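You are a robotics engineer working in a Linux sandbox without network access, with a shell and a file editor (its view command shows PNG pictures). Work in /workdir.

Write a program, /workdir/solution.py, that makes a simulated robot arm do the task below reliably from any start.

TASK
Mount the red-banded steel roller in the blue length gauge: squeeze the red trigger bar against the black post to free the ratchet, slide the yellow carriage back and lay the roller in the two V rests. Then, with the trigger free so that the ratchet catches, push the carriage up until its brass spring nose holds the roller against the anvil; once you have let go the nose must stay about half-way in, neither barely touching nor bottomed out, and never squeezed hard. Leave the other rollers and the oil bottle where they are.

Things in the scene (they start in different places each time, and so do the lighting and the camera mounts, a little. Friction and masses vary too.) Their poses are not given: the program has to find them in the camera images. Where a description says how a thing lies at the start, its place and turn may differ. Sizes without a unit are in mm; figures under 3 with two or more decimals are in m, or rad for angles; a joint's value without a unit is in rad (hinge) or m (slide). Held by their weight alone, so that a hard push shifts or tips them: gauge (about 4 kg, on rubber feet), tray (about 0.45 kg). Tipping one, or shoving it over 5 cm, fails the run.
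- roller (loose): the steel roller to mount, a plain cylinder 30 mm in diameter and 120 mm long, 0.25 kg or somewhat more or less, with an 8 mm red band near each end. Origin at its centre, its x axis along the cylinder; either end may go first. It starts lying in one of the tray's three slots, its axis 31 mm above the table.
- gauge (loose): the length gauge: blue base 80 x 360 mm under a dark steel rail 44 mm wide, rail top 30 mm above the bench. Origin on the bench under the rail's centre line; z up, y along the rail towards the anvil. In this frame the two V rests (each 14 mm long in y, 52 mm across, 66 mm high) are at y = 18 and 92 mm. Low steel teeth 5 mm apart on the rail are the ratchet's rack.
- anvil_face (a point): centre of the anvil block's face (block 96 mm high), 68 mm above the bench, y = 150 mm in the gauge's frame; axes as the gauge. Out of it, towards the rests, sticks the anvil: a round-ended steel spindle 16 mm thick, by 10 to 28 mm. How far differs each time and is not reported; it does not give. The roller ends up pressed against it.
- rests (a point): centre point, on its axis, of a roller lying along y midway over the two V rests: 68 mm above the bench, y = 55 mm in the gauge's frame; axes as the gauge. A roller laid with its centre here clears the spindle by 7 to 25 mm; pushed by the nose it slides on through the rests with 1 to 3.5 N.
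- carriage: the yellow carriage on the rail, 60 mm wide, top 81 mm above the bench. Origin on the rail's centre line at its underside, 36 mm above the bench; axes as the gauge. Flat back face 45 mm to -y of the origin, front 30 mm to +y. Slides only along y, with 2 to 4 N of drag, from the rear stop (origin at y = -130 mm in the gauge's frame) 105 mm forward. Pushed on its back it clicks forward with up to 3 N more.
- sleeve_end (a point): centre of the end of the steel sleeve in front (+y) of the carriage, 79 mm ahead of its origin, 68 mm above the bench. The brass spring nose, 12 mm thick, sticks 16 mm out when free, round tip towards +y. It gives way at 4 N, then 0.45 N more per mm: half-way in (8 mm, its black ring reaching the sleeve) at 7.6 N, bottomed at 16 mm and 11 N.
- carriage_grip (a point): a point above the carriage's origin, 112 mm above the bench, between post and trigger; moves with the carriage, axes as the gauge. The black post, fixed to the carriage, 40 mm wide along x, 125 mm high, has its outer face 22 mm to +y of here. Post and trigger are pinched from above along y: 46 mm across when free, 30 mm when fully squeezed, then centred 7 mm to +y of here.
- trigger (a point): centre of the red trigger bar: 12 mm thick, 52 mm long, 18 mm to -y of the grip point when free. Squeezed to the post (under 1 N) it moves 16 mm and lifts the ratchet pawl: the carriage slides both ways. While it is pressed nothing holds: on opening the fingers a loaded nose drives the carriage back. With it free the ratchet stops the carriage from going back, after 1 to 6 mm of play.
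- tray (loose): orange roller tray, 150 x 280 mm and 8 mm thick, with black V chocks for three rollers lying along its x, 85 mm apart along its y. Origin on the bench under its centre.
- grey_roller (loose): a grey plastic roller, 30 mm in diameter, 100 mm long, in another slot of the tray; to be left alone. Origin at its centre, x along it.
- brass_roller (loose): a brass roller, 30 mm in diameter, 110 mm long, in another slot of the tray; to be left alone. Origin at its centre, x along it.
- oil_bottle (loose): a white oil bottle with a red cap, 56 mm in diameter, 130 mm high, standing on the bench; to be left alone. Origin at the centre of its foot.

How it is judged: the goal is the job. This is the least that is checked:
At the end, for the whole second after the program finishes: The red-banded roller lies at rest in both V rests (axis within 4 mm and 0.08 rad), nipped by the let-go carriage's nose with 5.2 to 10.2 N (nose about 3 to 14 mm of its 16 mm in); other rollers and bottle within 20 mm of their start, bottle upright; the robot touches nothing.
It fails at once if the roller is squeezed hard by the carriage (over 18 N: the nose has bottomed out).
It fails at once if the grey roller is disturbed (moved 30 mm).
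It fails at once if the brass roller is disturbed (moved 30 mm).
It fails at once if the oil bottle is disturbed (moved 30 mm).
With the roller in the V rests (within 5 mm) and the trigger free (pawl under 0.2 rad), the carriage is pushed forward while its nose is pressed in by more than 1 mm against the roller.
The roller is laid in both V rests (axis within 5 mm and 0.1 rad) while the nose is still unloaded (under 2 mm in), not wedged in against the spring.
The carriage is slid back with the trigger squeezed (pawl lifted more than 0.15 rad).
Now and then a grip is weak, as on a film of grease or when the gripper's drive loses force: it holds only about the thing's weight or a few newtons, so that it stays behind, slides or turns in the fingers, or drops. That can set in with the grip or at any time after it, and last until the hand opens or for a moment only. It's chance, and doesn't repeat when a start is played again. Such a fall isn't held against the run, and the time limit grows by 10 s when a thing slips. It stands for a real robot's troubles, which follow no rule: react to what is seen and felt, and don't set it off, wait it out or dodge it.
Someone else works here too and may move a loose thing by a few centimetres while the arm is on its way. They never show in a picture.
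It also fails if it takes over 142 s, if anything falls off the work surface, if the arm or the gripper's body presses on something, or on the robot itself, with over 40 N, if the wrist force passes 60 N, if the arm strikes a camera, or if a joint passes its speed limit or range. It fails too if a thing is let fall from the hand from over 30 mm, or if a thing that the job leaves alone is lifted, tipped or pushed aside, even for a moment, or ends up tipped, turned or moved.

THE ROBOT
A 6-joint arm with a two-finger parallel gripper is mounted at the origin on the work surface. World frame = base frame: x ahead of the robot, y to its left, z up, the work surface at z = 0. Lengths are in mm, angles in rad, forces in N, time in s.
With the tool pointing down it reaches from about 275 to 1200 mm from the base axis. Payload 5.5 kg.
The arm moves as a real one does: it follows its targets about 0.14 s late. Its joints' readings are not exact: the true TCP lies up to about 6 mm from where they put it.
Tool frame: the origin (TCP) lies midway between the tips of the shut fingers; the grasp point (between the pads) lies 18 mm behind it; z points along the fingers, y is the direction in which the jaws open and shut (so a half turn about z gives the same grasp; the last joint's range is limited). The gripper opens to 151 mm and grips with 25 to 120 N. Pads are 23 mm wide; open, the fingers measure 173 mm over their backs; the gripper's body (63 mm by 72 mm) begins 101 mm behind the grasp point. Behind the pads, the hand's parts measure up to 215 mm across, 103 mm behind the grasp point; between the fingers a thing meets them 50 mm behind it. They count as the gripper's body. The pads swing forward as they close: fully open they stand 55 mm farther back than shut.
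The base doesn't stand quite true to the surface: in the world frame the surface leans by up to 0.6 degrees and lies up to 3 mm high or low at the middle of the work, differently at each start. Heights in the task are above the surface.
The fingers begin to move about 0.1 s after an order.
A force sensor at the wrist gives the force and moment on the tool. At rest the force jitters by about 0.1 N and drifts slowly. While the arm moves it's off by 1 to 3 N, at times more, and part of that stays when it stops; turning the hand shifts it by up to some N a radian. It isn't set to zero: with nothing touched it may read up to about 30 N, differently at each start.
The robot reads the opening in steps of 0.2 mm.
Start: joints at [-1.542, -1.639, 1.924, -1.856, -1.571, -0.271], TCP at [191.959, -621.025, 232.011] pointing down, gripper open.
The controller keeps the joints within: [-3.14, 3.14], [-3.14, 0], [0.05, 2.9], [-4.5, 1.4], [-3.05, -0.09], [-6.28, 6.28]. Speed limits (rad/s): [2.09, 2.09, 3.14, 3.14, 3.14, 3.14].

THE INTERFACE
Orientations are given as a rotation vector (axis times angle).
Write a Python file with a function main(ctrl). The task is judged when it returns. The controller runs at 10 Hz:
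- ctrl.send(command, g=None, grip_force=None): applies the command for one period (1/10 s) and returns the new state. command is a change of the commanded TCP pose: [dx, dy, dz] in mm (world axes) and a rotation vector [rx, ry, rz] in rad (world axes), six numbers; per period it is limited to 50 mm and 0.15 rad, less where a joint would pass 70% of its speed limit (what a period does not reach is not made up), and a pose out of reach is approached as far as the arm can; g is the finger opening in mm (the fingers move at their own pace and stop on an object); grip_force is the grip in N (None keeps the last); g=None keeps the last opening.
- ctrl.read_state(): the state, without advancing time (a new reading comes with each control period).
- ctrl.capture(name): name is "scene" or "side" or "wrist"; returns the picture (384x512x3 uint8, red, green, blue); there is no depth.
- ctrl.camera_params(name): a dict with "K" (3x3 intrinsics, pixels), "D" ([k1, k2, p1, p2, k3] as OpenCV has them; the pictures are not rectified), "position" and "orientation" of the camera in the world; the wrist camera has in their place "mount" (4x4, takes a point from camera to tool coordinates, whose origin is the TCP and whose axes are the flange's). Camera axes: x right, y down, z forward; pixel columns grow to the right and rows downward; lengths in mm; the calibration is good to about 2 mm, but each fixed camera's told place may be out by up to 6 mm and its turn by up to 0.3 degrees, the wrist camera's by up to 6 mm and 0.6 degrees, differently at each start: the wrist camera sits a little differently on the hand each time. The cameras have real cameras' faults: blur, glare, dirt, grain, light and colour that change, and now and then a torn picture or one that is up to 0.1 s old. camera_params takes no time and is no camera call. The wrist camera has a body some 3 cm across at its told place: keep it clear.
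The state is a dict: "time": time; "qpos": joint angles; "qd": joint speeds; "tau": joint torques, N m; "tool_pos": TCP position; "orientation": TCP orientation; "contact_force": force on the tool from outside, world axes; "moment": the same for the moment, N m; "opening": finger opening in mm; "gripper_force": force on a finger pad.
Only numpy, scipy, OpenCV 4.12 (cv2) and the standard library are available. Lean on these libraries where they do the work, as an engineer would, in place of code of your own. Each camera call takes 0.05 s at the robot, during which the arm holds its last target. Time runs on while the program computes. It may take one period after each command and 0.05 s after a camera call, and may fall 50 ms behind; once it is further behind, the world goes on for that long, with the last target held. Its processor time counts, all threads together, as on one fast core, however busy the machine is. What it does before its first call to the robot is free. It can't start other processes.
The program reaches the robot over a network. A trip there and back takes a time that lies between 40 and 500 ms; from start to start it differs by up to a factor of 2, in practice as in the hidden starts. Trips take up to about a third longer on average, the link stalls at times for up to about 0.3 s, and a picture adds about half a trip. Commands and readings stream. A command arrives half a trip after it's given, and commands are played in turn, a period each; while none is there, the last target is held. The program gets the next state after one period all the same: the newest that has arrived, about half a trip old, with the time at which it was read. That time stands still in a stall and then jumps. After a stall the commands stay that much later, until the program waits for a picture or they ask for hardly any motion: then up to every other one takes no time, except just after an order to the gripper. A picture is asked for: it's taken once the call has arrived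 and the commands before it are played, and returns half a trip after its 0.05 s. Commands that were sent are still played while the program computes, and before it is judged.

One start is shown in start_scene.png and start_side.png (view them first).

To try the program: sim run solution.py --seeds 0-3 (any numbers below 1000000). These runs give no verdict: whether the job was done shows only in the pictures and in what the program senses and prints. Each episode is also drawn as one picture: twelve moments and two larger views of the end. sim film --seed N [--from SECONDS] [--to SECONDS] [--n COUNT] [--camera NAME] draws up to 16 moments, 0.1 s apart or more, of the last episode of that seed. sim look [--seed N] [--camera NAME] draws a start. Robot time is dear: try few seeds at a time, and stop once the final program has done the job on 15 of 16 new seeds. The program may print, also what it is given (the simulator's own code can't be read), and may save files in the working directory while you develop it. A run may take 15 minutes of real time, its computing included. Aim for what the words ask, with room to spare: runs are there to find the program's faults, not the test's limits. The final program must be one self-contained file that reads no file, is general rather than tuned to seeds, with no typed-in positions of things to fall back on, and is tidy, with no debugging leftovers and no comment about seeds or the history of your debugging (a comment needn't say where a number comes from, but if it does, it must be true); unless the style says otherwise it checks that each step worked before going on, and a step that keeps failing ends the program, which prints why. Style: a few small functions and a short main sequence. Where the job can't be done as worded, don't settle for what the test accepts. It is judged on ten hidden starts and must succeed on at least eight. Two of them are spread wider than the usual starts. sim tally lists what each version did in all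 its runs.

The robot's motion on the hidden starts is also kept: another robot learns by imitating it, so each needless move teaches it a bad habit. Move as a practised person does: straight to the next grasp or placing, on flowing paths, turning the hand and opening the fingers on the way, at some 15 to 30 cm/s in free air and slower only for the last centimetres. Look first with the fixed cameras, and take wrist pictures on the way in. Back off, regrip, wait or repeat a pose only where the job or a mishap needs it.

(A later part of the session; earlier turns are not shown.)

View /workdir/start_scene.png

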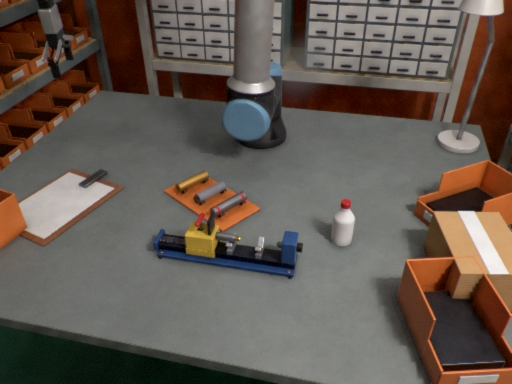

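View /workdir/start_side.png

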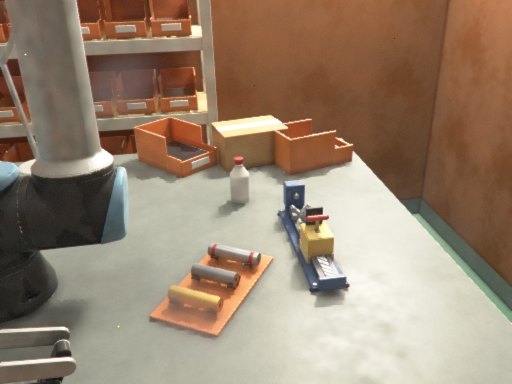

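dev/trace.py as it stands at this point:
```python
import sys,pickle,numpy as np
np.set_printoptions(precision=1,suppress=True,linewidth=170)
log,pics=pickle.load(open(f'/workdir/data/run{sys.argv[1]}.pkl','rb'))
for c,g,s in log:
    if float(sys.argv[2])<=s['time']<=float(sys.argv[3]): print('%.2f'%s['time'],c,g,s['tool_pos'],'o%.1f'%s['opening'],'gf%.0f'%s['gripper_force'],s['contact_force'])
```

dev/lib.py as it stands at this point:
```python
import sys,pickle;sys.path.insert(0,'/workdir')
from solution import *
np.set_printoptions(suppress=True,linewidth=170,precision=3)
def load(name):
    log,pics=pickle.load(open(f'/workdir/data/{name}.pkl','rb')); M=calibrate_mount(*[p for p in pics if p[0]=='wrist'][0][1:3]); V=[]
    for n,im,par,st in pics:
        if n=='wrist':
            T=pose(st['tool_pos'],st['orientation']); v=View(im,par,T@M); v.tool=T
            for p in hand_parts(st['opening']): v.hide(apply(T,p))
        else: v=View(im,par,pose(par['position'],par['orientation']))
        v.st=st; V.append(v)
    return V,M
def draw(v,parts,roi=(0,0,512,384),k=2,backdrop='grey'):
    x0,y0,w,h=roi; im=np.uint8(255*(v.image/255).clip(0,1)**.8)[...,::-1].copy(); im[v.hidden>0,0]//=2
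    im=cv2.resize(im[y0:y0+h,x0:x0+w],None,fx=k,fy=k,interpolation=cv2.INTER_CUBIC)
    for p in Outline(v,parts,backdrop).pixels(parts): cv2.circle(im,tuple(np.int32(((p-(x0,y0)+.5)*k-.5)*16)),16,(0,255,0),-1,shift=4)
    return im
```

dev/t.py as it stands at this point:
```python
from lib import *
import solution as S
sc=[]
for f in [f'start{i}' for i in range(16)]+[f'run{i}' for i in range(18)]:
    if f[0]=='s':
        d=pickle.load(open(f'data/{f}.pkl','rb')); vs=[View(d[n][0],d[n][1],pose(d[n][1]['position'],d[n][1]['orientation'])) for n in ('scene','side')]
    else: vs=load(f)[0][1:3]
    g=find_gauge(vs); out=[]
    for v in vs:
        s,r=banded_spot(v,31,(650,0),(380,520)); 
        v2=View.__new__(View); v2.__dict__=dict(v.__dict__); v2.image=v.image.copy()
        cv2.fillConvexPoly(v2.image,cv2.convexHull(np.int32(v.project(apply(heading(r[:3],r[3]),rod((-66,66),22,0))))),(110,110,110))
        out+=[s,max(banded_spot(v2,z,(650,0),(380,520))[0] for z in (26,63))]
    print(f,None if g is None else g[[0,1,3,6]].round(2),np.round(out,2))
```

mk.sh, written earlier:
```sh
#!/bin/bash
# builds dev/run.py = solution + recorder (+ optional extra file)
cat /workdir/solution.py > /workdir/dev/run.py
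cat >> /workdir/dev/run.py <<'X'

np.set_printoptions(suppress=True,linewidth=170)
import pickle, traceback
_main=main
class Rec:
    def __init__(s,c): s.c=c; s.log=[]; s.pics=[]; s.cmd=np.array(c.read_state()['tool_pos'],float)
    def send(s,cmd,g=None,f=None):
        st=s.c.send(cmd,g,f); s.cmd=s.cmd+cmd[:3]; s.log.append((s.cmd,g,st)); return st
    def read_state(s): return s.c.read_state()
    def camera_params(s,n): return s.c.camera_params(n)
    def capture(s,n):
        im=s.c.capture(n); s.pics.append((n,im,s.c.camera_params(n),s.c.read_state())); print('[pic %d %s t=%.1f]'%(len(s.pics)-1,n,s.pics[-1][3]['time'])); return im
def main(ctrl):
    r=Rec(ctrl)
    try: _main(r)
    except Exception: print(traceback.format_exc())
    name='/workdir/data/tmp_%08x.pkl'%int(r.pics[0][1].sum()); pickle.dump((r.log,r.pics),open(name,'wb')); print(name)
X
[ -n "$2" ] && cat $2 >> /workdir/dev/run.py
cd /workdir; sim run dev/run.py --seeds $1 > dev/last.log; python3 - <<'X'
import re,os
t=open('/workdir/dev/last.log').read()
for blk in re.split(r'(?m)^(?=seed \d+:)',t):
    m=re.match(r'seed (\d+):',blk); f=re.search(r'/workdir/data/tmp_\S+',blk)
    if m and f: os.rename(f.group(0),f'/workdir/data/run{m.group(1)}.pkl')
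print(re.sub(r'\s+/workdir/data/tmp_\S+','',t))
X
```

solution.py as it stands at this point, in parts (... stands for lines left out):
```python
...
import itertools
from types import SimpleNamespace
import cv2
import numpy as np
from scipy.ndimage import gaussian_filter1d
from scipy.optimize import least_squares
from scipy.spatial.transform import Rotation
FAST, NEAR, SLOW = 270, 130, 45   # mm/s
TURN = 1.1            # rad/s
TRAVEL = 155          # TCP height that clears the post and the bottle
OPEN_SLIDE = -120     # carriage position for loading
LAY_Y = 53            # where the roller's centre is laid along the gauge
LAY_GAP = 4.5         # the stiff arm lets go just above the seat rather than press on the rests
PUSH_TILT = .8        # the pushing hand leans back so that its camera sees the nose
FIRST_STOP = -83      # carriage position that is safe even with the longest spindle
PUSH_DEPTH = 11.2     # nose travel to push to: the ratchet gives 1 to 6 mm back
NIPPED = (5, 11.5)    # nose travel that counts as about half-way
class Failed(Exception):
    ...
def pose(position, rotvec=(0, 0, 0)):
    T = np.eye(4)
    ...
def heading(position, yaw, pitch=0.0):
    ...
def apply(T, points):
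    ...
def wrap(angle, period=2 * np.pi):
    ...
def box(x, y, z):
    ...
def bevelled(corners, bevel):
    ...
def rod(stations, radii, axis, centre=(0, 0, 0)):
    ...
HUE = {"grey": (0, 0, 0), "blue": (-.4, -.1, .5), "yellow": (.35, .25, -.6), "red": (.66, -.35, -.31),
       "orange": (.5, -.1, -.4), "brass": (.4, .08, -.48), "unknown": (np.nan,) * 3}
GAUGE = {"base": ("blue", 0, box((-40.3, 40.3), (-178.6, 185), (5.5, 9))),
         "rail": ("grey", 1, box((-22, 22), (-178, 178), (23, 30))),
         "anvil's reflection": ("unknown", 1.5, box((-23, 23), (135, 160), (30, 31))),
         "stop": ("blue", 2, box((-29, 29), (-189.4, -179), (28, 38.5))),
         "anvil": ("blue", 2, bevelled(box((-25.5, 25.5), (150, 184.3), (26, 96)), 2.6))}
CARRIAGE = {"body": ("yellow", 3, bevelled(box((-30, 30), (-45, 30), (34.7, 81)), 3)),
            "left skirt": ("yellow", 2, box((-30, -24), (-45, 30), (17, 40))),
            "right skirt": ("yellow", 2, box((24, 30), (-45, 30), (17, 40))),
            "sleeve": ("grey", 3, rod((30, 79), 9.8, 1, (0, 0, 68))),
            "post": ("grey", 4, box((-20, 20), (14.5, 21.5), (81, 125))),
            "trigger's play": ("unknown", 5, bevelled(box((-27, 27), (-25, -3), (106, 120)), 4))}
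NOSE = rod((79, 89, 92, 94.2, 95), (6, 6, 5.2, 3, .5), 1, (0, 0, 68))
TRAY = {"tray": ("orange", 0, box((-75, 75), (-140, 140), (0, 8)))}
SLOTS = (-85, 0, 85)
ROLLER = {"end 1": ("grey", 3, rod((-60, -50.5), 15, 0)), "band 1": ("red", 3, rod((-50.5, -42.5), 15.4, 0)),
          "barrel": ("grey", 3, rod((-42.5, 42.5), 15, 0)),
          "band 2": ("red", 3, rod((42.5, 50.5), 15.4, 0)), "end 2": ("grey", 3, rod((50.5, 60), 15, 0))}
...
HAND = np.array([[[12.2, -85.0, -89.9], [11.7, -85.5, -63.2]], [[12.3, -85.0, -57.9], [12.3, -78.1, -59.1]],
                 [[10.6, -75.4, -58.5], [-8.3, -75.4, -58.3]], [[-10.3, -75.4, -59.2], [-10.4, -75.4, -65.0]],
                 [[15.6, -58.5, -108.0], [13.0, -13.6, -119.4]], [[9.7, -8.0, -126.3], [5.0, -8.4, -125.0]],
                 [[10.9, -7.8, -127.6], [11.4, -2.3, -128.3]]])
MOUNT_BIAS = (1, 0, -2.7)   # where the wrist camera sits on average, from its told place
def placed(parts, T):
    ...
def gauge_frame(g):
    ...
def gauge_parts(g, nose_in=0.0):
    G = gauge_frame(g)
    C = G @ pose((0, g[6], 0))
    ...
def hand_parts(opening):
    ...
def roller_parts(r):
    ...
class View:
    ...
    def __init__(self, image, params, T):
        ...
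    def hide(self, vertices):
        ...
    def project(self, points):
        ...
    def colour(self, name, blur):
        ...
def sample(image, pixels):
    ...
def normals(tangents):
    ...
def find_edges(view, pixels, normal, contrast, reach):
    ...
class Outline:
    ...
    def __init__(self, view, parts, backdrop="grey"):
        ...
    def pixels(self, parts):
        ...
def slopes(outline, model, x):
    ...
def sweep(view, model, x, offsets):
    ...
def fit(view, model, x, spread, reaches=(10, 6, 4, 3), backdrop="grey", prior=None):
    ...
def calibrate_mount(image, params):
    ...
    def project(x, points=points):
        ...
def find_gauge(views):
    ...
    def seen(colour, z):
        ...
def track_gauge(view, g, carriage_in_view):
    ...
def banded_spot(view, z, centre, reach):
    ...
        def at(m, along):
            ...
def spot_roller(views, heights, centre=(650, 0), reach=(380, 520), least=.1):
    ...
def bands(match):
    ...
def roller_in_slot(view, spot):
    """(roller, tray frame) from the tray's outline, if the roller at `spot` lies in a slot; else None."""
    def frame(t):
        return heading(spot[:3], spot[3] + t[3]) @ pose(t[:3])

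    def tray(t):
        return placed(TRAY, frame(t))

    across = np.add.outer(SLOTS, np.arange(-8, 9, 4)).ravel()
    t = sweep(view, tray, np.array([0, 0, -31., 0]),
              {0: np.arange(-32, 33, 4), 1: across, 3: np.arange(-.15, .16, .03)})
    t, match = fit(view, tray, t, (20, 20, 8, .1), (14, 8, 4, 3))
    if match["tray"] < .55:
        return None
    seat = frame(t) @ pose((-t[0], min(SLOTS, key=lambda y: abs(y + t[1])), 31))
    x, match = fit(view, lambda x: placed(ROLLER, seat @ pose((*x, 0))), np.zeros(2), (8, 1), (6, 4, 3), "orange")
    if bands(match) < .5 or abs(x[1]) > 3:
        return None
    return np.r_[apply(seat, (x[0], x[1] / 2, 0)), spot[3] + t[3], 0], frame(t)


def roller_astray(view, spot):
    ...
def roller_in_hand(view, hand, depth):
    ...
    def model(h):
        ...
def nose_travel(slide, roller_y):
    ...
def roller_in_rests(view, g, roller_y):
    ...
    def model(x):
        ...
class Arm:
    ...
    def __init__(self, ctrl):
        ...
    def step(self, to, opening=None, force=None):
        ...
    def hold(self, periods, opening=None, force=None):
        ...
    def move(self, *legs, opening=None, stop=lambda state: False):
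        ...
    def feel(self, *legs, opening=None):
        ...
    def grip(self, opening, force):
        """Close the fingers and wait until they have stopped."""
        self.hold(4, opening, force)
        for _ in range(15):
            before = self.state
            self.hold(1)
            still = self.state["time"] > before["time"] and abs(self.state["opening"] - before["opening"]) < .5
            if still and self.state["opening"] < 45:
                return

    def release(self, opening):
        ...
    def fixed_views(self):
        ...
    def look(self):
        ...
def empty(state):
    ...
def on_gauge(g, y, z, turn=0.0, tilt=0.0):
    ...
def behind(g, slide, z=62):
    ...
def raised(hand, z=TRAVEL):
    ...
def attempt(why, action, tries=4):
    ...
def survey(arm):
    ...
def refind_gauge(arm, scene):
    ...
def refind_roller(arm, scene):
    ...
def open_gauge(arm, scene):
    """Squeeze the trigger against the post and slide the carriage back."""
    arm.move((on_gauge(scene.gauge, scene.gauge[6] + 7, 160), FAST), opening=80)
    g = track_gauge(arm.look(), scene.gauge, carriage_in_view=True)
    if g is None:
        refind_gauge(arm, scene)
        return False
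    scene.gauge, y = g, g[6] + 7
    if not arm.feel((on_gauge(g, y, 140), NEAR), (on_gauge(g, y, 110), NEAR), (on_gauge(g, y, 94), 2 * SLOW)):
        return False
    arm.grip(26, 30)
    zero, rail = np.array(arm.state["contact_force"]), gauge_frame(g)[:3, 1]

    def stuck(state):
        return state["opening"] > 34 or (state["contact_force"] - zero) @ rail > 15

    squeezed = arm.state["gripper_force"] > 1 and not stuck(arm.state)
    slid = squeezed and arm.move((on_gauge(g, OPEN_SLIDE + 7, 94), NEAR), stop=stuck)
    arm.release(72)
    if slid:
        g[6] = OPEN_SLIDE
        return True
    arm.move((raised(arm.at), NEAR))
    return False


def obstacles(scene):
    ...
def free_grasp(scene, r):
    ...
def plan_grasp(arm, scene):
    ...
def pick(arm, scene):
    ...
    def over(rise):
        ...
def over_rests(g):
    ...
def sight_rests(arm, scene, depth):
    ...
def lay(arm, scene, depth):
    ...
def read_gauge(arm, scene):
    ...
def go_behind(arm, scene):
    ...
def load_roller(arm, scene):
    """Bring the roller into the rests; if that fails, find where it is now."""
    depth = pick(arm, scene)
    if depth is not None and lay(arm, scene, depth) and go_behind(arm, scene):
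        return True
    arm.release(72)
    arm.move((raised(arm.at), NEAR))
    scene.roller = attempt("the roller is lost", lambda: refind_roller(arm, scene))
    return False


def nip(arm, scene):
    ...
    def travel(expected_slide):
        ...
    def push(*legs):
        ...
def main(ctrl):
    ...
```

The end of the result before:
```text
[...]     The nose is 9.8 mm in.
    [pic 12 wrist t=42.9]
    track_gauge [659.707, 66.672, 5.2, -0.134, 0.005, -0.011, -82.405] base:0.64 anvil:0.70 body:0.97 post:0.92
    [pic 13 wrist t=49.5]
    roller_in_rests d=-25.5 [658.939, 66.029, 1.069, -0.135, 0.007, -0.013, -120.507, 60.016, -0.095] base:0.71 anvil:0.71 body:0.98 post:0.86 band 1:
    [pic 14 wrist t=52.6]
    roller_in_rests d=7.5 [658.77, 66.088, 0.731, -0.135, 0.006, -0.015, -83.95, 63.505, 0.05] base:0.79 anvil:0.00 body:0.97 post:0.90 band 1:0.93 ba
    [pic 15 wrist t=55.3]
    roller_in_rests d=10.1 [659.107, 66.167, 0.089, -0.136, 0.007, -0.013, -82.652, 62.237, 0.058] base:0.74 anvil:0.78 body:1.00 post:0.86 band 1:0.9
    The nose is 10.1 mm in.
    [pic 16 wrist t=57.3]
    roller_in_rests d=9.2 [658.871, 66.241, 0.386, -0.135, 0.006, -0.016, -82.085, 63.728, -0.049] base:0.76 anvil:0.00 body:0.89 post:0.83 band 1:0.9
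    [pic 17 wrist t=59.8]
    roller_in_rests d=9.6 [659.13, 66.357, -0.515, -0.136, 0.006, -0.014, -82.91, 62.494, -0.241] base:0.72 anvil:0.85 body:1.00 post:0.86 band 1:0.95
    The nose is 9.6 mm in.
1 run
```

```bash
cd /workdir; python3 dev/trace.py 18 26.5 30.6 | cut -c1-110; python3 dev/trace.py 18 8 11.2 | cut -c1-110 | awk 'NR%2'; cat > dev/t.py <<'E'
from lib import *
V,M=load('run18'); W,_=load('run17')
a=draw(V[3],gauge_parts(np.array([691.239, 74.9, 4.381, -0.124, 0.001, -0.002, -48.385])),(0,0,512,260),2)
sp=spot_roller([W[4]],[32],W[4].st['tool_pos'][:2],(110,110)); r,T=roller_in_slot(W[4],sp) or (sp,0)
b=draw(W[4],roller_parts(r),(200,60,128,130+60),4,'orange')
cv2.imwrite('dev/a.png',np.vstack([np.hstack([a,b[:520]]),np.hstack([draw(V[7],roller_parts(np.array([771.681, 113.736, 19.479, 1.444, 0.001])),(0,0,512,260),2),b[240:]])]))
E
python3 dev/t.py
```

View /workdir/dev/a.png

```text
26.51 [771.7 113.7  50.6] 40 [771.2 112.1 155. ] o72.0 gf0 [-1.9 -7.1  0.8]
26.53 [771.7 113.7  37.1] 40 [771.3 112.1 154.8] o72.0 gf0 [-1.8 -6.9  1.1]
26.62 [771.7 113.7  25.5] 40 [771.4 112.3 152.3] o63.0 gf0 [-2.7 -7.7  0.8]
26.81 [771.7 113.7  16.8] 40 [772.  112.9 134.1] o40.0 gf0 [-1.9 -7.4  1.7]
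26.92 [771.7 113.7  11.7] 40 [772.2 113.4 112. ] o40.0 gf0 [-1.8 -6.6  1.2]
27.02 [771.7 113.7   9.7] 40 [772.  113.6  88.9] o40.0 gf0 [-2.7 -6.4  1. ]
27.12 [771.7 113.7   9.5] 40 [771.8 113.7  68.1] o40.0 gf0 [-1.7 -7.3 -0.3]
27.21 [771.7 113.7   9.5] 10 [771.6 113.7  52.2] o40.0 gf0 [-1.5 -7.7 -1. ]
27.31 [771.7 113.7   9.5] 10 [771.7 113.7  38.2] o40.0 gf0 [-2.3 -7.7 -0.4]
27.41 [771.7 113.7   9.5] 10 [771.6 113.7  26.7] o40.0 gf0 [-1.7 -6.6  0.1]
27.48 [771.7 113.7   9.5] 10 [771.5 113.7  20. ] o40.0 gf0 [-2.  -7.3  0.1]
27.58 [771.7 113.7   9.5] None [771.5 113.7  13.8] o40.0 gf0 [-1.5 -7.3 -0.3]
27.60 [771.7 113.7   9.5] None [771.5 113.7  13.1] o40.0 gf0 [-1.5 -7.  -0.2]
27.70 [771.7 113.7   9.5] 72 [771.5 113.7  10.5] o40.0 gf0 [-1.6 -7.1  0.2]
27.89 [771.7 113.7   9.5] 72 [772.  113.7   9.8] o28.1 gf30 [-2.  -6.5  1.2]
27.98 [771.7 113.7   9.5] 72 [772.  113.7   9.8] o28.1 gf31 [-2.1 -7.1  4.4]
28.09 [771.7 113.7  12.1] None [772.  113.7   9.8] o28.1 gf31 [-2.3 -7.1  4.2]
28.19 [771.7 113.7  18.6] None [772.  113.7   9.8] o28.1 gf31 [-2.4 -7.1  4. ]
28.30 [771.7 113.7  29. ] None [772.  113.7   9.8] o28.1 gf31 [-2.4 -7.2  4.3]
28.39 [771.7 113.7  42. ] None [772.  113.7   9.8] o28.1 gf31 [-2.1 -7.3  4.3]
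28.49 [771.7 113.7  55. ] None [771.7 113.7   9.6] o35.8 gf0 [-1.9 -7.2  0.5]
28.61 [771.7 113.7  68. ] None [772.4 113.6   9.6] o54.2 gf4 [ 6.6 -7.8 -6.3]
28.70 [771.7 113.7  81. ] None [772.5 113.6   9.8] o68.9 gf4 [ 7.9 -8.3 -0.2]
28.80 [771.7 113.7  94. ] None [771.6 113.7  11. ] o72.0 gf0 [-2.2 -7.4 -0.6]
28.87 [771.7 113.7 107. ] None [771.5 113.7  13.4] o72.0 gf0 [-1.8 -7.3  0.4]
28.97 [771.7 113.7 120. ] None [771.5 113.7  20.2] o72.0 gf0 [-2.  -7.5 -0.5]
29.09 [771.7 113.7 133. ] None [771.6 113.7  33.4] o72.0 gf0 [-2.2 -7.4 -0.2]
29.19 [771.7 113.7 143.9] None [771.7 113.7  45.9] o72.0 gf0 [-2.8 -7.8 -0.5]
29.32 [771.7 113.7 151.1] None [771.8 113.7  62.1] o72.0 gf0 [-1.9 -7.6  1.4]
29.42 [771.7 113.7 154.5] None [771.8 113.7  75.1] o72.0 gf0 [-1.3 -7.8 -0.3]
29.48 [771.7 113.7 155. ] None [771.8 113.7  83.8] o72.0 gf0 [-1.8 -6.  -1.4]
29.58 [771.7 113.7 155. ] None [771.8 113.7  96.8] o72.0 gf0 [-2.  -6.6  0.1]
29.68 [771.7 113.7 155. ] None [771.8 113.7 109.8] o72.0 gf0 [-2.  -6.6  1.2]
29.77 [771.7 113.7 155. ] None [771.8 113.7 120.6] o72.0 gf0 [-2.3 -7.   0.2]
8.04 [685.9  33.8 103.8] None [661.   27.  157.2] o80.0 gf0 [-3.4 -7.5  0.9]
8.23 [685.9  33.8  98.4] None [674.7  30.7 147.5] o80.0 gf0 [-3.  -7.2  1.3]
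8.43 [685.9  33.8  98.4] 26 [684.3  33.3 129.4] o80.0 gf0 [-2.8 -7.3  0.6]
8.61 [685.9  33.8  98.4] 26 [685.7  33.8 111.6] o80.0 gf0 [-2.6 -7.2 -0.1]
8.81 [685.9  33.8  98.4] None [685.8  33.8 101.1] o80.0 gf0 [-3.  -6.9 -0.4]
8.98 [685.9  33.8  98.4] None [685.8  33.8  98.6] o68.3 gf0 [-3.1 -7.2  0. ]
9.23 [685.9  33.8  98.4] None [686.   33.8  98.4] o28.5 gf11 [-4.7  7.5 13.4]
9.37 [685.9  33.8  98.4] None [686.1  33.9  98.7] o26.5 gf16 [-5.9 -5.   6.7]
9.60 [684.8  24.8  98.4] None [686.1  33.9  98.7] o26.5 gf16 [-5.9 -5.2  6.8]
9.81 [681.9   1.6  98.3] None [686.1  33.9  98.7] o26.5 gf16 [-5.8 -5.   6.8]
9.95 [678.8 -23.   98.3] None [686.1  33.9  98.7] o26.5 gf16 [-6.  -5.1  6.6]
10.19 [677.2 -35.9  98.3] None [685.8  32.   98.7] o26.5 gf17 [-5.2 -2.9  6.4]
10.40 [677.  -37.3  98.3] None [684.1  18.2  98.6] o26.5 gf17 [-6.1 -1.1  6.9]
10.62 [677.  -37.3  98.3] 72 [680.7  -8.1  98.6] o26.5 gf18 [-6.9 -0.6  6.8]
10.82 [677.  -37.3 100.9] 72 [678.1 -28.4  98.5] o26.5 gf17 [-6.9 -3.3  6.9]
10.97 [677.  -37.3 117.8] 72 [677.2 -35.1  98.5] o26.5 gf16 [-7.2 -4.5  6.2]
11.19 [674.  -35.6 142.2] 72 [676.9 -37.2  98.3] o36.8 gf0 [-3.2 -7.6  0. ]
```

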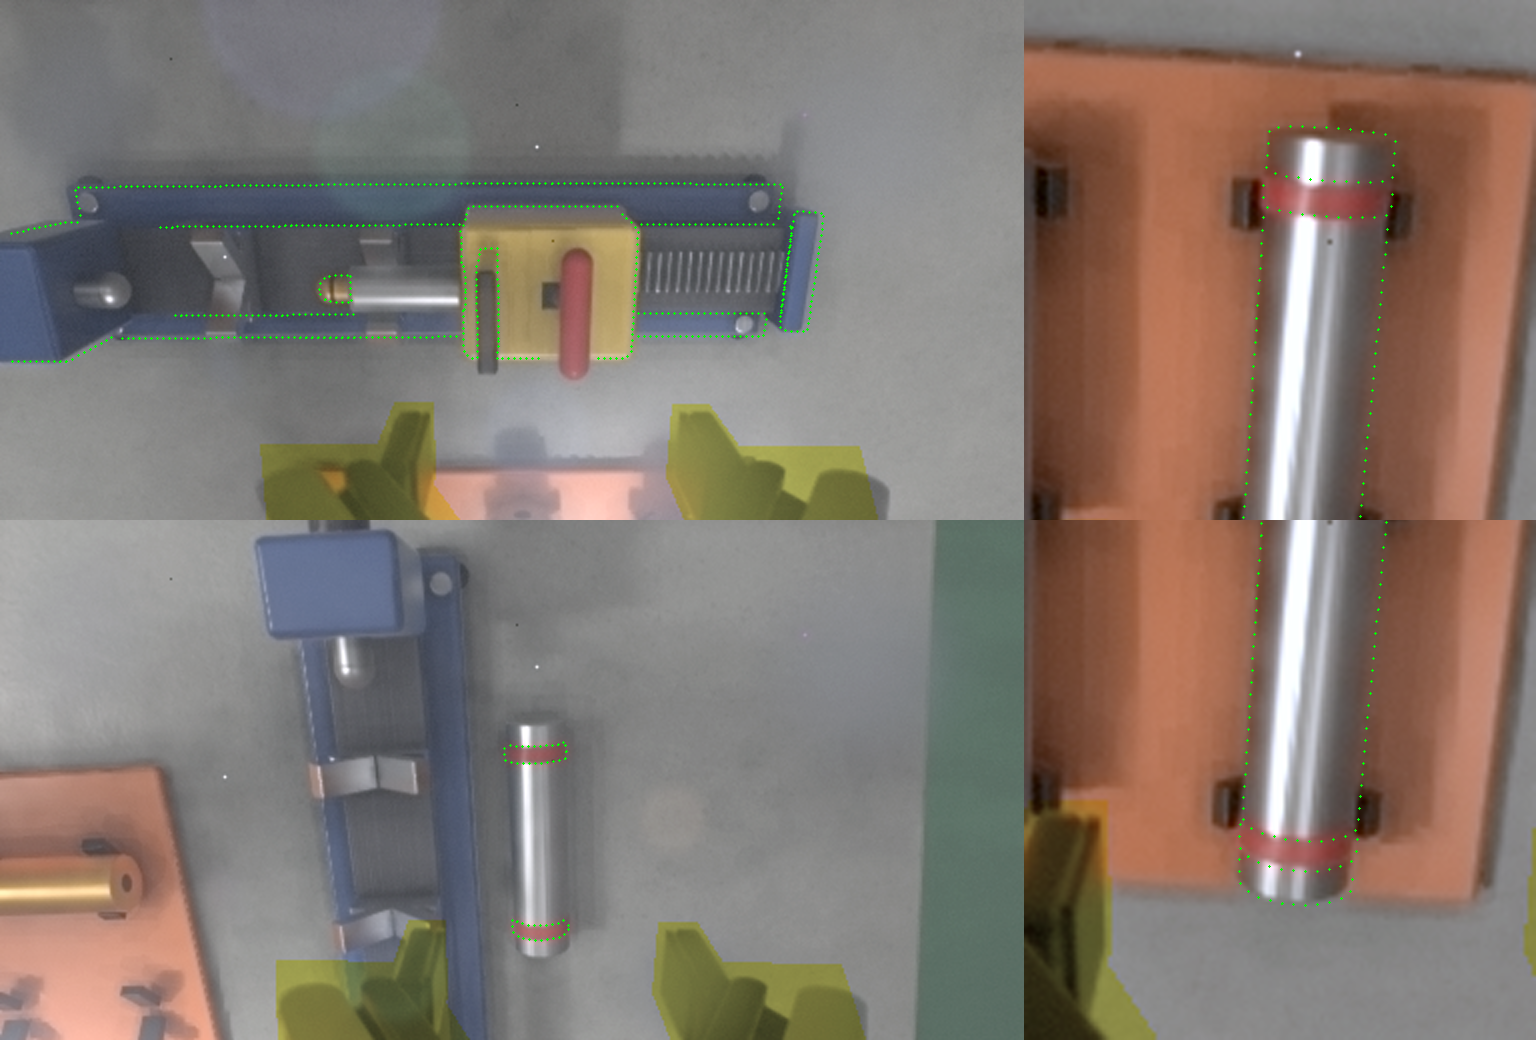

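```bash
cd /workdir; python3 - <<'E'
s=open('solution.py').read()
s=s.replace('''            if still and self.state["opening"] < 45:
''','''            if still and (self.state["gripper_force"] > 1 or self.state["opening"] < opening + 2):
''')
s=s.replace('''    arm.release(72)
    arm.move((raised(arm.at), NEAR))
    scene.roller = attempt''','''    arm.release(42)
    arm.move((raised(arm.at), NEAR))
    arm.hold(2, 72)
    scene.roller = attempt''')
s=s.replace('''    x, match = fit(view, lambda x: placed(ROLLER, seat @ pose((*x, 0))), np.zeros(2), (8, 1), (6, 4, 3), "orange")
    if bands(match) < .5 or abs(x[1]) > 3:
        return None
    return np.r_[apply(seat, (x[0], x[1] / 2, 0)), spot[3] + t[3], 0], frame(t)''','''    x, match = fit(view, lambda x: placed(ROLLER, seat @ pose(x)), np.zeros(3), (8, 1, 1.5), (6, 4, 3), "orange")
    if bands(match) < .4 or abs(x[1]) > 3:
        return None
    return np.r_[apply(seat, x * (1, .5, .3)), spot[3] + t[3], 0], frame(t)   # across and in height, trust the tray more''')
s=s.replace('''    return np.r_[apply(seat, x * (1, .5, .3)), spot[3] + t[3], 0], frame(t)   # across and in height, trust the tray more''','''    centre = apply(seat, x * (1, .5, .3))   # across and in height the tray is the better guide
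    return np.r_[centre, spot[3] + t[3], 0], frame(t)''')
open('solution.py','w').write(s)
E
f() { cut -c1-165 | grep -v -e drawn -e printed -e find_gauge -e '\[pic'; }
dev/mk.sh 18 dev/x2.py | f; dev/mk.sh 20-27 | f; sim tally | tail -4
```

```text
seed 18: ran (44.12 s, 0.75 s of it while the program computed)
  peaks (forces smoothed over 0.04 s; joint_speed as a share of its limit): {'wrist_N': 14.21, 'joint_speed': 0.42}; upsets: ['gauge was moved 35 mm at 6.1 s']
    track_gauge [691.239, 74.9, 4.381, -0.124, 0.001, -0.002, -48.385] base:0.54 anvil:0.35 body:0.94 post:0.88
    roller_in_slot [-2.668, -0.235, -30.212, -0.036] tray:0.96
    roller_in_slot [-1.119, -0.298, -1.038] band 1:0.96 band 2:0.74
    INJECTED [771.2 114.6   9.4   1.4   0. ]
    roller_in_slot [15.644, 7.749, -26.356, 0.017] tray:0.09
    roller_astray [772.037, 113.753, 19.844, 1.443, 0.001] band 1:1.00 band 2:1.00
    roller_astray [771.944, 113.74, 19.804, 1.445, 0.001] band 1:1.00 band 2:1.00
    roller_in_hand [-0.355, -0.12, 11.343, -0.0] band 1:0.90 band 2:0.98
    track_gauge [693.37, 77.058, 4.381, -0.125, 0.001, -0.002, -120.0] base:0.82 anvil:0.95 body:0.00 post:0.00
    roller_in_rests d=-22.6 [692.661, 77.249, 2.329, -0.133, 0.001, -0.008, -123.67, 53.966, 0.138] base:0.68 anvil:0.27 body:0.76 post:0.81 band 1:0.91 band 2:0.95
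    roller_in_rests d=1.4 [692.171, 77.287, 3.096, -0.13, 0.001, -0.012, -82.751, 70.822, 0.177] base:0.67 anvil:0.00 body:0.84 post:0.78 band 1:0.97 band 2:0.00
    roller_in_rests d=10.3 [692.154, 77.137, 2.824, -0.13, 0.001, -0.011, -73.28, 71.39, 0.293] base:0.65 anvil:0.00 body:0.84 post:0.52 band 1:0.97 band 2:0.00
    roller_in_rests d=6.3 [692.8, 77.36, 1.044, -0.131, 0.001, -0.012, -77.946, 70.802, -0.221] base:0.64 anvil:0.36 body:0.95 post:0.62 band 1:1.00 band 2:0.80
    The nose is 6.3 mm in.
1 run

seed 20: ran (34.68 s, 0.47 s of it while the program computed)
  peaks (forces smoothed over 0.04 s; joint_speed as a share of its limit): {'wrist_N': 17.13, 'joint_speed': 0.39}; upsets: ['gauge was moved 26 mm at 6.6 s']
    track_gauge [665.559, 72.372, 4.709, 0.003, -0.001, -0.002, -37.122] base:0.66 anvil:0.74 body:0.95 post:0.89
    roller_in_slot [-0.73, 83.808, -33.821, 0.099] tray:0.97
    roller_in_slot [0.571, 0.425, -0.515] band 1:0.92 band 2:1.00
    roller_in_hand [-0.165, 0.033, 13.55, 0.005] band 1:0.89 band 2:0.95
    track_gauge [666.073, 73.936, 4.711, 0.004, -0.001, -0.002, -120.0] base:0.93 anvil:0.93 body:0.00 post:0.00
    roller_in_rests d=-19.7 [666.036, 73.953, 3.902, -0.001, -0.001, -0.009, -122.949, 51.734, 0.006] base:0.78 anvil:0.71 body:0.97 post:0.83 band 1:0.90 band 2:0.7
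    roller_in_rests d=-1.3 [665.321, 74.059, 3.362, -0.001, -0.003, -0.013, -84.245, 72.105, 0.085] base:0.73 anvil:0.00 body:1.00 post:0.79 band 1:0.87 band 2:0.00
    roller_in_rests d=8.8 [665.261, 73.934, 3.996, -0.001, -0.003, -0.013, -73.114, 73.108, 0.069] base:0.70 anvil:0.00 body:1.00 post:0.74 band 1:0.87 band 2:0.00
    roller_in_rests d=8.7 [665.682, 73.861, 3.161, -0.001, -0.002, -0.012, -72.811, 73.46, -0.162] base:0.80 anvil:0.82 body:0.94 post:0.86 band 1:0.95 band 2:0.79
    The nose is 8.7 mm in.
seed 21: ran (31.28 s, 0.44 s of it while the program computed)
  peaks (forces smoothed over 0.04 s; joint_speed as a share of its limit): {'wrist_N': 16.15, 'joint_speed': 0.4}
    track_gauge [683.423, -1.778, 5.491, -0.124, -0.001, 0.0, -43.03] base:0.87 anvil:0.86 body:0.66 post:0.61
    roller_in_slot [-3.623, -84.08, -31.057, -0.071] tray:0.97
    roller_in_slot [-0.237, 0.42, -0.767] band 1:0.74 band 2:0.88
    roller_in_hand [-0.75, 0.148, 16.518, 0.001] band 1:0.95 band 2:0.95
    track_gauge [684.111, -3.685, 5.491, -0.122, -0.001, 0.0, -120.0] base:0.98 anvil:1.00 body:0.00 post:0.00
    roller_in_rests d=-17.3 [683.445, -3.933, 2.726, -0.126, -0.001, -0.001, -120.476, 51.804, -0.134] base:0.77 anvil:0.17 body:0.79 post:0.70 band 1:0.82 band 2:0.
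    roller_in_rests d=2.6 [683.134, -3.652, 1.099, -0.128, -0.001, -0.003, -83.337, 69.086, -0.556] base:0.72 anvil:0.00 body:0.98 post:0.87 band 1:0.83 band 2:0.00
    roller_in_rests d=8.6 [683.455, -3.883, 0.815, -0.131, -0.003, 0.0, -78.693, 67.745, -0.2] base:0.71 anvil:0.45 body:0.97 post:0.78 band 1:0.91 band 2:0.95
    The nose is 8.6 mm in.
seed 22: ran (29.2 s, 0.47 s of it while the program computed)
  peaks (forces smoothed over 0.04 s; joint_speed as a share of its limit): {'wrist_N': 14.85, 'joint_speed': 0.32}
    track_gauge [681.241, -135.966, 2.147, 0.044, -0.0, -0.001, -43.921] base:0.79 anvil:0.93 body:0.96 post:0.92
    roller_in_slot [1.661, 86.672, -32.218, 0.061] tray:0.97
    roller_in_slot [0.032, -0.527, -0.753] band 1:0.86 band 2:0.88
    roller_in_hand [-1.05, 0.206, 16.892, 0.002] band 1:0.95 band 2:0.98
    track_gauge [680.923, -136.643, 2.146, 0.045, -0.0, -0.001, -120.0] base:0.88 anvil:1.00 body:0.00 post:0.00
    roller_in_rests d=-18.8 [679.922, -136.309, -0.498, 0.043, -0.001, -0.003, -120.455, 53.3, -0.09] base:0.70 anvil:0.38 body:0.98 post:0.86 band 1:0.83 band 2:0.8
    roller_in_rests d=1.4 [679.582, -136.064, -0.461, 0.043, -0.003, -0.004, -83.984, 69.566, -0.469] base:0.69 anvil:0.00 body:0.93 post:0.79 band 1:0.90 band 2:0.0
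    roller_in_rests d=10.9 [679.661, -136.107, -0.119, 0.043, -0.004, -0.004, -74.64, 69.422, -0.273] base:0.66 anvil:0.00 body:0.94 post:0.62 band 1:0.80 band 2:0.0
    roller_in_rests d=7.1 [679.801, -136.196, -1.806, 0.043, -0.002, -0.003, -78.086, 69.791, 0.159] base:0.48 anvil:0.23 body:0.97 post:0.81 band 1:0.91 band 2:0.95
    The nose is 7.1 mm in.
seed 23: ran (32.53 s, 0.47 s of it while the program computed)
  peaks (forces smoothed over 0.04 s; joint_speed as a share of its limit): {'wrist_N': 14.86, 'joint_speed': 0.38}; upsets: ['gauge was moved 27 mm at 5.4 s']
    track_gauge [718.946, -49.533, 10.836, -0.119, 0.0, -0.002, -53.52] base:0.82 anvil:0.96 body:0.66 post:0.38
    roller_in_slot [0.183, 85.967, -37.503, 0.042] tray:0.97
    roller_in_slot [-0.987, 0.618, -0.718] band 1:0.88 band 2:0.79
    roller_in_hand [-1.232, 0.176, 16.817, 0.002] band 1:0.95 band 2:0.93
    track_gauge [718.423, -48.91, 10.836, -0.117, 0.0, -0.002, -120.001] base:0.73 anvil:1.00 body:0.00 post:0.00
    roller_in_rests d=-19.4 [717.654, -48.813, 7.829, -0.123, 0.001, -0.006, -123.224, 51.131, 0.459] base:0.73 anvil:0.68 body:0.93 post:0.55 band 1:0.82 band 2:0.6
    roller_in_rests d=-0.2 [717.279, -48.942, 6.157, -0.123, -0.0, -0.009, -83.124, 72.084, -0.165] base:0.66 anvil:0.00 body:1.00 post:0.61 band 1:0.90 band 2:0.00
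    roller_in_rests d=7.6 [717.265, -49.122, 6.015, -0.122, -0.0, -0.009, -72.373, 74.983, -0.365] base:0.65 anvil:0.00 body:0.96 post:0.50 band 1:0.87 band 2:0.00
    roller_in_rests d=7.6 [717.682, -48.925, 6.013, -0.125, -0.0, -0.007, -73.761, 73.625, -0.179] base:0.68 anvil:0.78 body:0.92 post:0.86 band 1:0.91 band 2:0.80
    The nose is 7.6 mm in.
seed 24: ran (41.6 s, 0.49 s of it while the program computed)
  peaks (forces smoothed over 0.04 s; joint_speed as a share of its limit): {'wrist_N': 12.18, 'joint_speed': 0.37}; upsets: ['gauge was moved 35 mm at 5.1 s']
    track_gauge [678.633, -50.667, 2.802, -0.001, 0.002, -0.0, -38.655] base:0.76 anvil:0.67 body:0.74 post:0.44
    roller_in_slot [-0.916, -80.97, -31.859, -0.012] tray:0.97
    roller_in_slot [0.752, -0.815, -0.972] band 1:0.91 band 2:0.96
    roller_in_hand [-1.518, 0.431, 15.533, 0.003] band 1:0.92 band 2:1.00
    track_gauge [677.442, -58.244, 2.802, -0.007, 0.002, -0.0, -120.0] base:0.93 anvil:0.56 body:0.00 post:0.00
    roller_in_rests d=-9.7 [676.407, -57.427, 2.578, -0.003, -0.0, -0.001, -113.967, 50.725, -0.72] base:0.28 anvil:0.23 body:0.89 post:0.43 band 1:0.77 band 2:0.89
    roller_in_rests d=1.2 [676.383, -56.93, 1.789, 0.004, -0.001, -0.0, -82.819, 71.023, 0.237] base:0.39 anvil:0.00 body:1.00 post:0.63 band 1:0.77 band 2:0.00
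    roller_in_rests d=2.2 [676.192, -57.163, 1.452, 0.006, -0.001, 0.001, -73.042, 79.726, 0.455] base:0.59 anvil:0.00 body:1.00 post:0.77 band 1:0.90 band 2:0.00
    roller_in_rests d=11.8 [676.421, -57.39, 2.045, 0.005, -0.0, 0.0, -63.888, 79.305, 0.199] base:0.45 anvil:0.00 body:1.00 post:0.62 band 1:0.81 band 2:0.00
    roller_in_rests d=4.1 [676.332, -56.992, 1.802, -0.001, -0.001, -0.001, -72.787, 78.136, -0.219] base:0.18 anvil:0.16 body:0.81 post:0.43 band 1:0.78 band 2:0.90
    The nose is 4.1 mm in.
    roller_in_rests d=5.4 [676.427, -56.695, 1.47, 0.004, -0.002, -0.0, -70.619, 78.987, 0.476] base:0.52 anvil:0.00 body:0.91 post:0.70 band 1:0.76 band 2:0.00
    roller_in_rests d=4.2 [676.24, -56.697, 1.026, -0.0, -0.001, -0.002, -72.174, 78.578, -0.149] base:0.19 anvil:0.13 body:0.85 post:0.48 band 1:0.78 band 2:0.89
    The nose is 4.2 mm in.
    roller_in_rests d=4.6 [676.318, -56.708, 0.715, 0.006, -0.002, 0.0, -70.348, 80.059, 0.534] base:0.59 anvil:0.00 body:1.00 post:0.67 band 1:0.83 band 2:0.00
    roller_in_rests d=3.7 [676.207, -56.335, 0.705, 0.001, -0.002, -0.002, -72.572, 78.679, -0.027] base:0.21 anvil:0.11 body:0.88 post:0.50 band 1:0.81 band 2:0.80
    The nose is 3.7 mm in.
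    Stopped: the nose does not stay half-way in
seed 25: ran (38.21 s, 0.42 s of it while the program computed)
  peaks (forces smoothed over 0.04 s; joint_speed as a share of its limit): {'wrist_N': 13.33, 'joint_speed': 0.37}
    track_gauge [709.536, -43.708, 5.124, -0.044, -0.0, 0.0, -36.995] base:0.75 anvil:0.86 body:0.83 post:0.84
    roller_in_slot [4.895, 0.153, -30.056, -0.043] tray:0.96
    roller_in_slot [0.8, -0.03, -1.103] band 1:0.91 band 2:0.96
    roller_in_hand [-1.352, 0.286, 14.362, 0.004] band 1:0.96 band 2:1.00
    track_gauge [708.051, -43.556, 5.122, -0.043, -0.0, 0.0, -120.0] base:0.77 anvil:0.93 body:0.00 post:0.00
    roller_in_rests d=-17.3 [708.558, -44.013, 2.105, -0.045, 0.0, 0.0, -121.263, 51.074, 0.032] base:0.70 anvil:0.69 body:0.85 post:0.82 band 1:0.91 band 2:0.89
    roller_in_rests d=-0.5 [708.43, -43.386, 0.27, -0.043, 0.0, -0.005, -83.041, 72.488, 0.091] base:0.69 anvil:0.00 body:0.80 post:0.82 band 1:0.93 band 2:0.00
    roller_in_rests d=3.7 [708.172, -43.376, 0.475, -0.042, 0.001, -0.004, -71.765, 79.569, 0.134] base:0.64 anvil:0.00 body:0.82 post:0.73 band 1:0.90 band 2:0.00
    roller_in_rests d=4.8 [708.361, -43.902, 1.471, -0.045, -0.001, 0.002, -72.607, 77.594, 0.114] base:0.61 anvil:0.55 body:0.89 post:0.75 band 1:0.91 band 2:0.85
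    The nose is 4.8 mm in.
    roller_in_rests d=6.1 [708.133, -43.658, 0.656, -0.044, 0.001, -0.003, -69.399, 79.542, 0.12] base:0.64 anvil:0.00 body:0.88 post:0.77 band 1:0.90 band 2:0.00
    roller_in_rests d=4.6 [708.256, -43.886, 1.381, -0.045, -0.003, 0.003, -72.739, 77.692, 0.213] base:0.65 anvil:0.52 body:0.94 post:0.81 band 1:1.00 band 2:0.89
    The nose is 4.6 mm in.
    roller_in_rests d=5.7 [708.016, -43.691, 0.71, -0.042, -0.001, -0.002, -69.917, 79.355, 0.21] base:0.67 anvil:0.00 body:0.89 post:0.81 band 1:0.90 band 2:0.00
    roller_in_rests d=4.7 [708.345, -43.824, 0.783, -0.046, -0.004, 0.003, -72.334, 77.967, -0.129] base:0.65 anvil:0.59 body:0.87 post:0.67 band 1:0.95 band 2:0.89
    The nose is 4.7 mm in.
    Stopped: the nose does not stay half-way in
seed 26: ran (32.92 s, 0.42 s of it while the program computed)
  peaks (forces smoothed over 0.04 s; joint_speed as a share of its limit): {'wrist_N': 14.0, 'joint_speed': 0.39}
    track_gauge [689.944, 72.493, 1.677, 0.063, -0.001, -0.001, -49.238] base:0.39 anvil:0.51 body:0.86 post:0.68
    roller_in_slot [-1.795, -88.46, -31.185, 0.027] tray:0.92
    roller_in_slot [-1.254, 0.005, -0.751] band 1:0.88 band 2:0.96
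    roller_in_hand [-0.594, 0.213, 16.118, 0.002] band 1:0.95 band 2:0.98
    track_gauge [690.583, 72.484, 1.676, 0.061, -0.001, -0.001, -120.0] base:0.66 anvil:0.95 body:0.00 post:0.00
    roller_in_rests d=-20.0 [690.112, 72.549, -1.381, 0.061, -0.001, -0.004, -122.542, 52.445, -0.146] base:0.62 anvil:0.31 body:0.70 post:0.67 band 1:0.95 band 2:0.
    roller_in_rests d=-1.3 [689.686, 72.596, -2.993, 0.063, -0.001, -0.005, -82.105, 74.241, 0.191] base:0.59 anvil:0.00 body:0.76 post:0.58 band 1:0.90 band 2:0.00
    roller_in_rests d=6.2 [689.763, 72.597, -2.924, 0.063, -0.002, -0.005, -71.619, 77.154, 0.22] base:0.55 anvil:0.00 body:0.77 post:0.50 band 1:0.90 band 2:0.00
    roller_in_rests d=6.0 [690.261, 72.462, -3.683, 0.064, -0.002, -0.008, -72.5, 76.485, -0.102] base:0.54 anvil:0.42 body:0.95 post:0.65 band 1:0.95 band 2:0.94
    The nose is 6.0 mm in.
seed 27: ran (29.33 s, 0.44 s of it while the program computed)
  peaks (forces smoothed over 0.04 s; joint_speed as a share of its limit): {'wrist_N': 13.48, 'joint_speed': 0.39}; upsets: ['gauge was moved 32 mm at 4.5 s']
    track_gauge [579.863, -100.29, 5.435, -0.053, 0.002, -0.001, -39.047] base:0.72 anvil:0.82 body:0.92 post:0.86
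    roller_in_slot [0.96, 84.553, -30.324, -0.023] tray:0.97
    roller_in_slot [1.671, -0.033, -1.094] band 1:0.88 band 2:0.96
    roller_in_hand [-2.275, 0.369, 13.221, 0.006] band 1:0.94 band 2:0.98
    track_gauge [578.618, -100.898, 5.434, -0.056, 0.002, -0.001, -120.0] base:0.77 anvil:1.00 body:0.00 post:0.00
    roller_in_rests d=-18.0 [577.615, -100.471, 1.637, -0.059, 0.002, -0.005, -120.331, 52.667, 0.368] base:0.71 anvil:0.44 body:0.95 post:0.80 band 1:0.95 band 2:0.
    roller_in_rests d=6.5 [577.548, -100.397, 1.528, -0.058, 0.002, -0.009, -84.889, 63.608, -0.531] base:0.69 anvil:0.00 body:0.98 post:0.78 band 1:0.87 band 2:0.00
    roller_in_rests d=8.1 [577.497, -100.256, -0.331, -0.062, 0.002, -0.007, -82.806, 64.094, -0.573] base:0.67 anvil:0.42 body:0.94 post:0.77 band 1:0.95 band 2:0.8
    The nose is 8.1 mm in.
8 run

version 13, dev/run.py: 1 runs, on seeds 19; peak wrist force 16 N, highest fall 2 mm, largest shift of a thing to be left alone 0 mm
version 14, dev/run.py: 1 runs, on seeds 18; peak wrist force 14 N, highest fall 1 mm, largest shift of a thing to be left alone 0 mm
version 15, dev/run.py: 8 runs, on seeds 20-27; peak wrist force 17 N, highest fall 4 mm, largest shift of a thing to be left alone 3 mm
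The program as it stands hasn't run.
```

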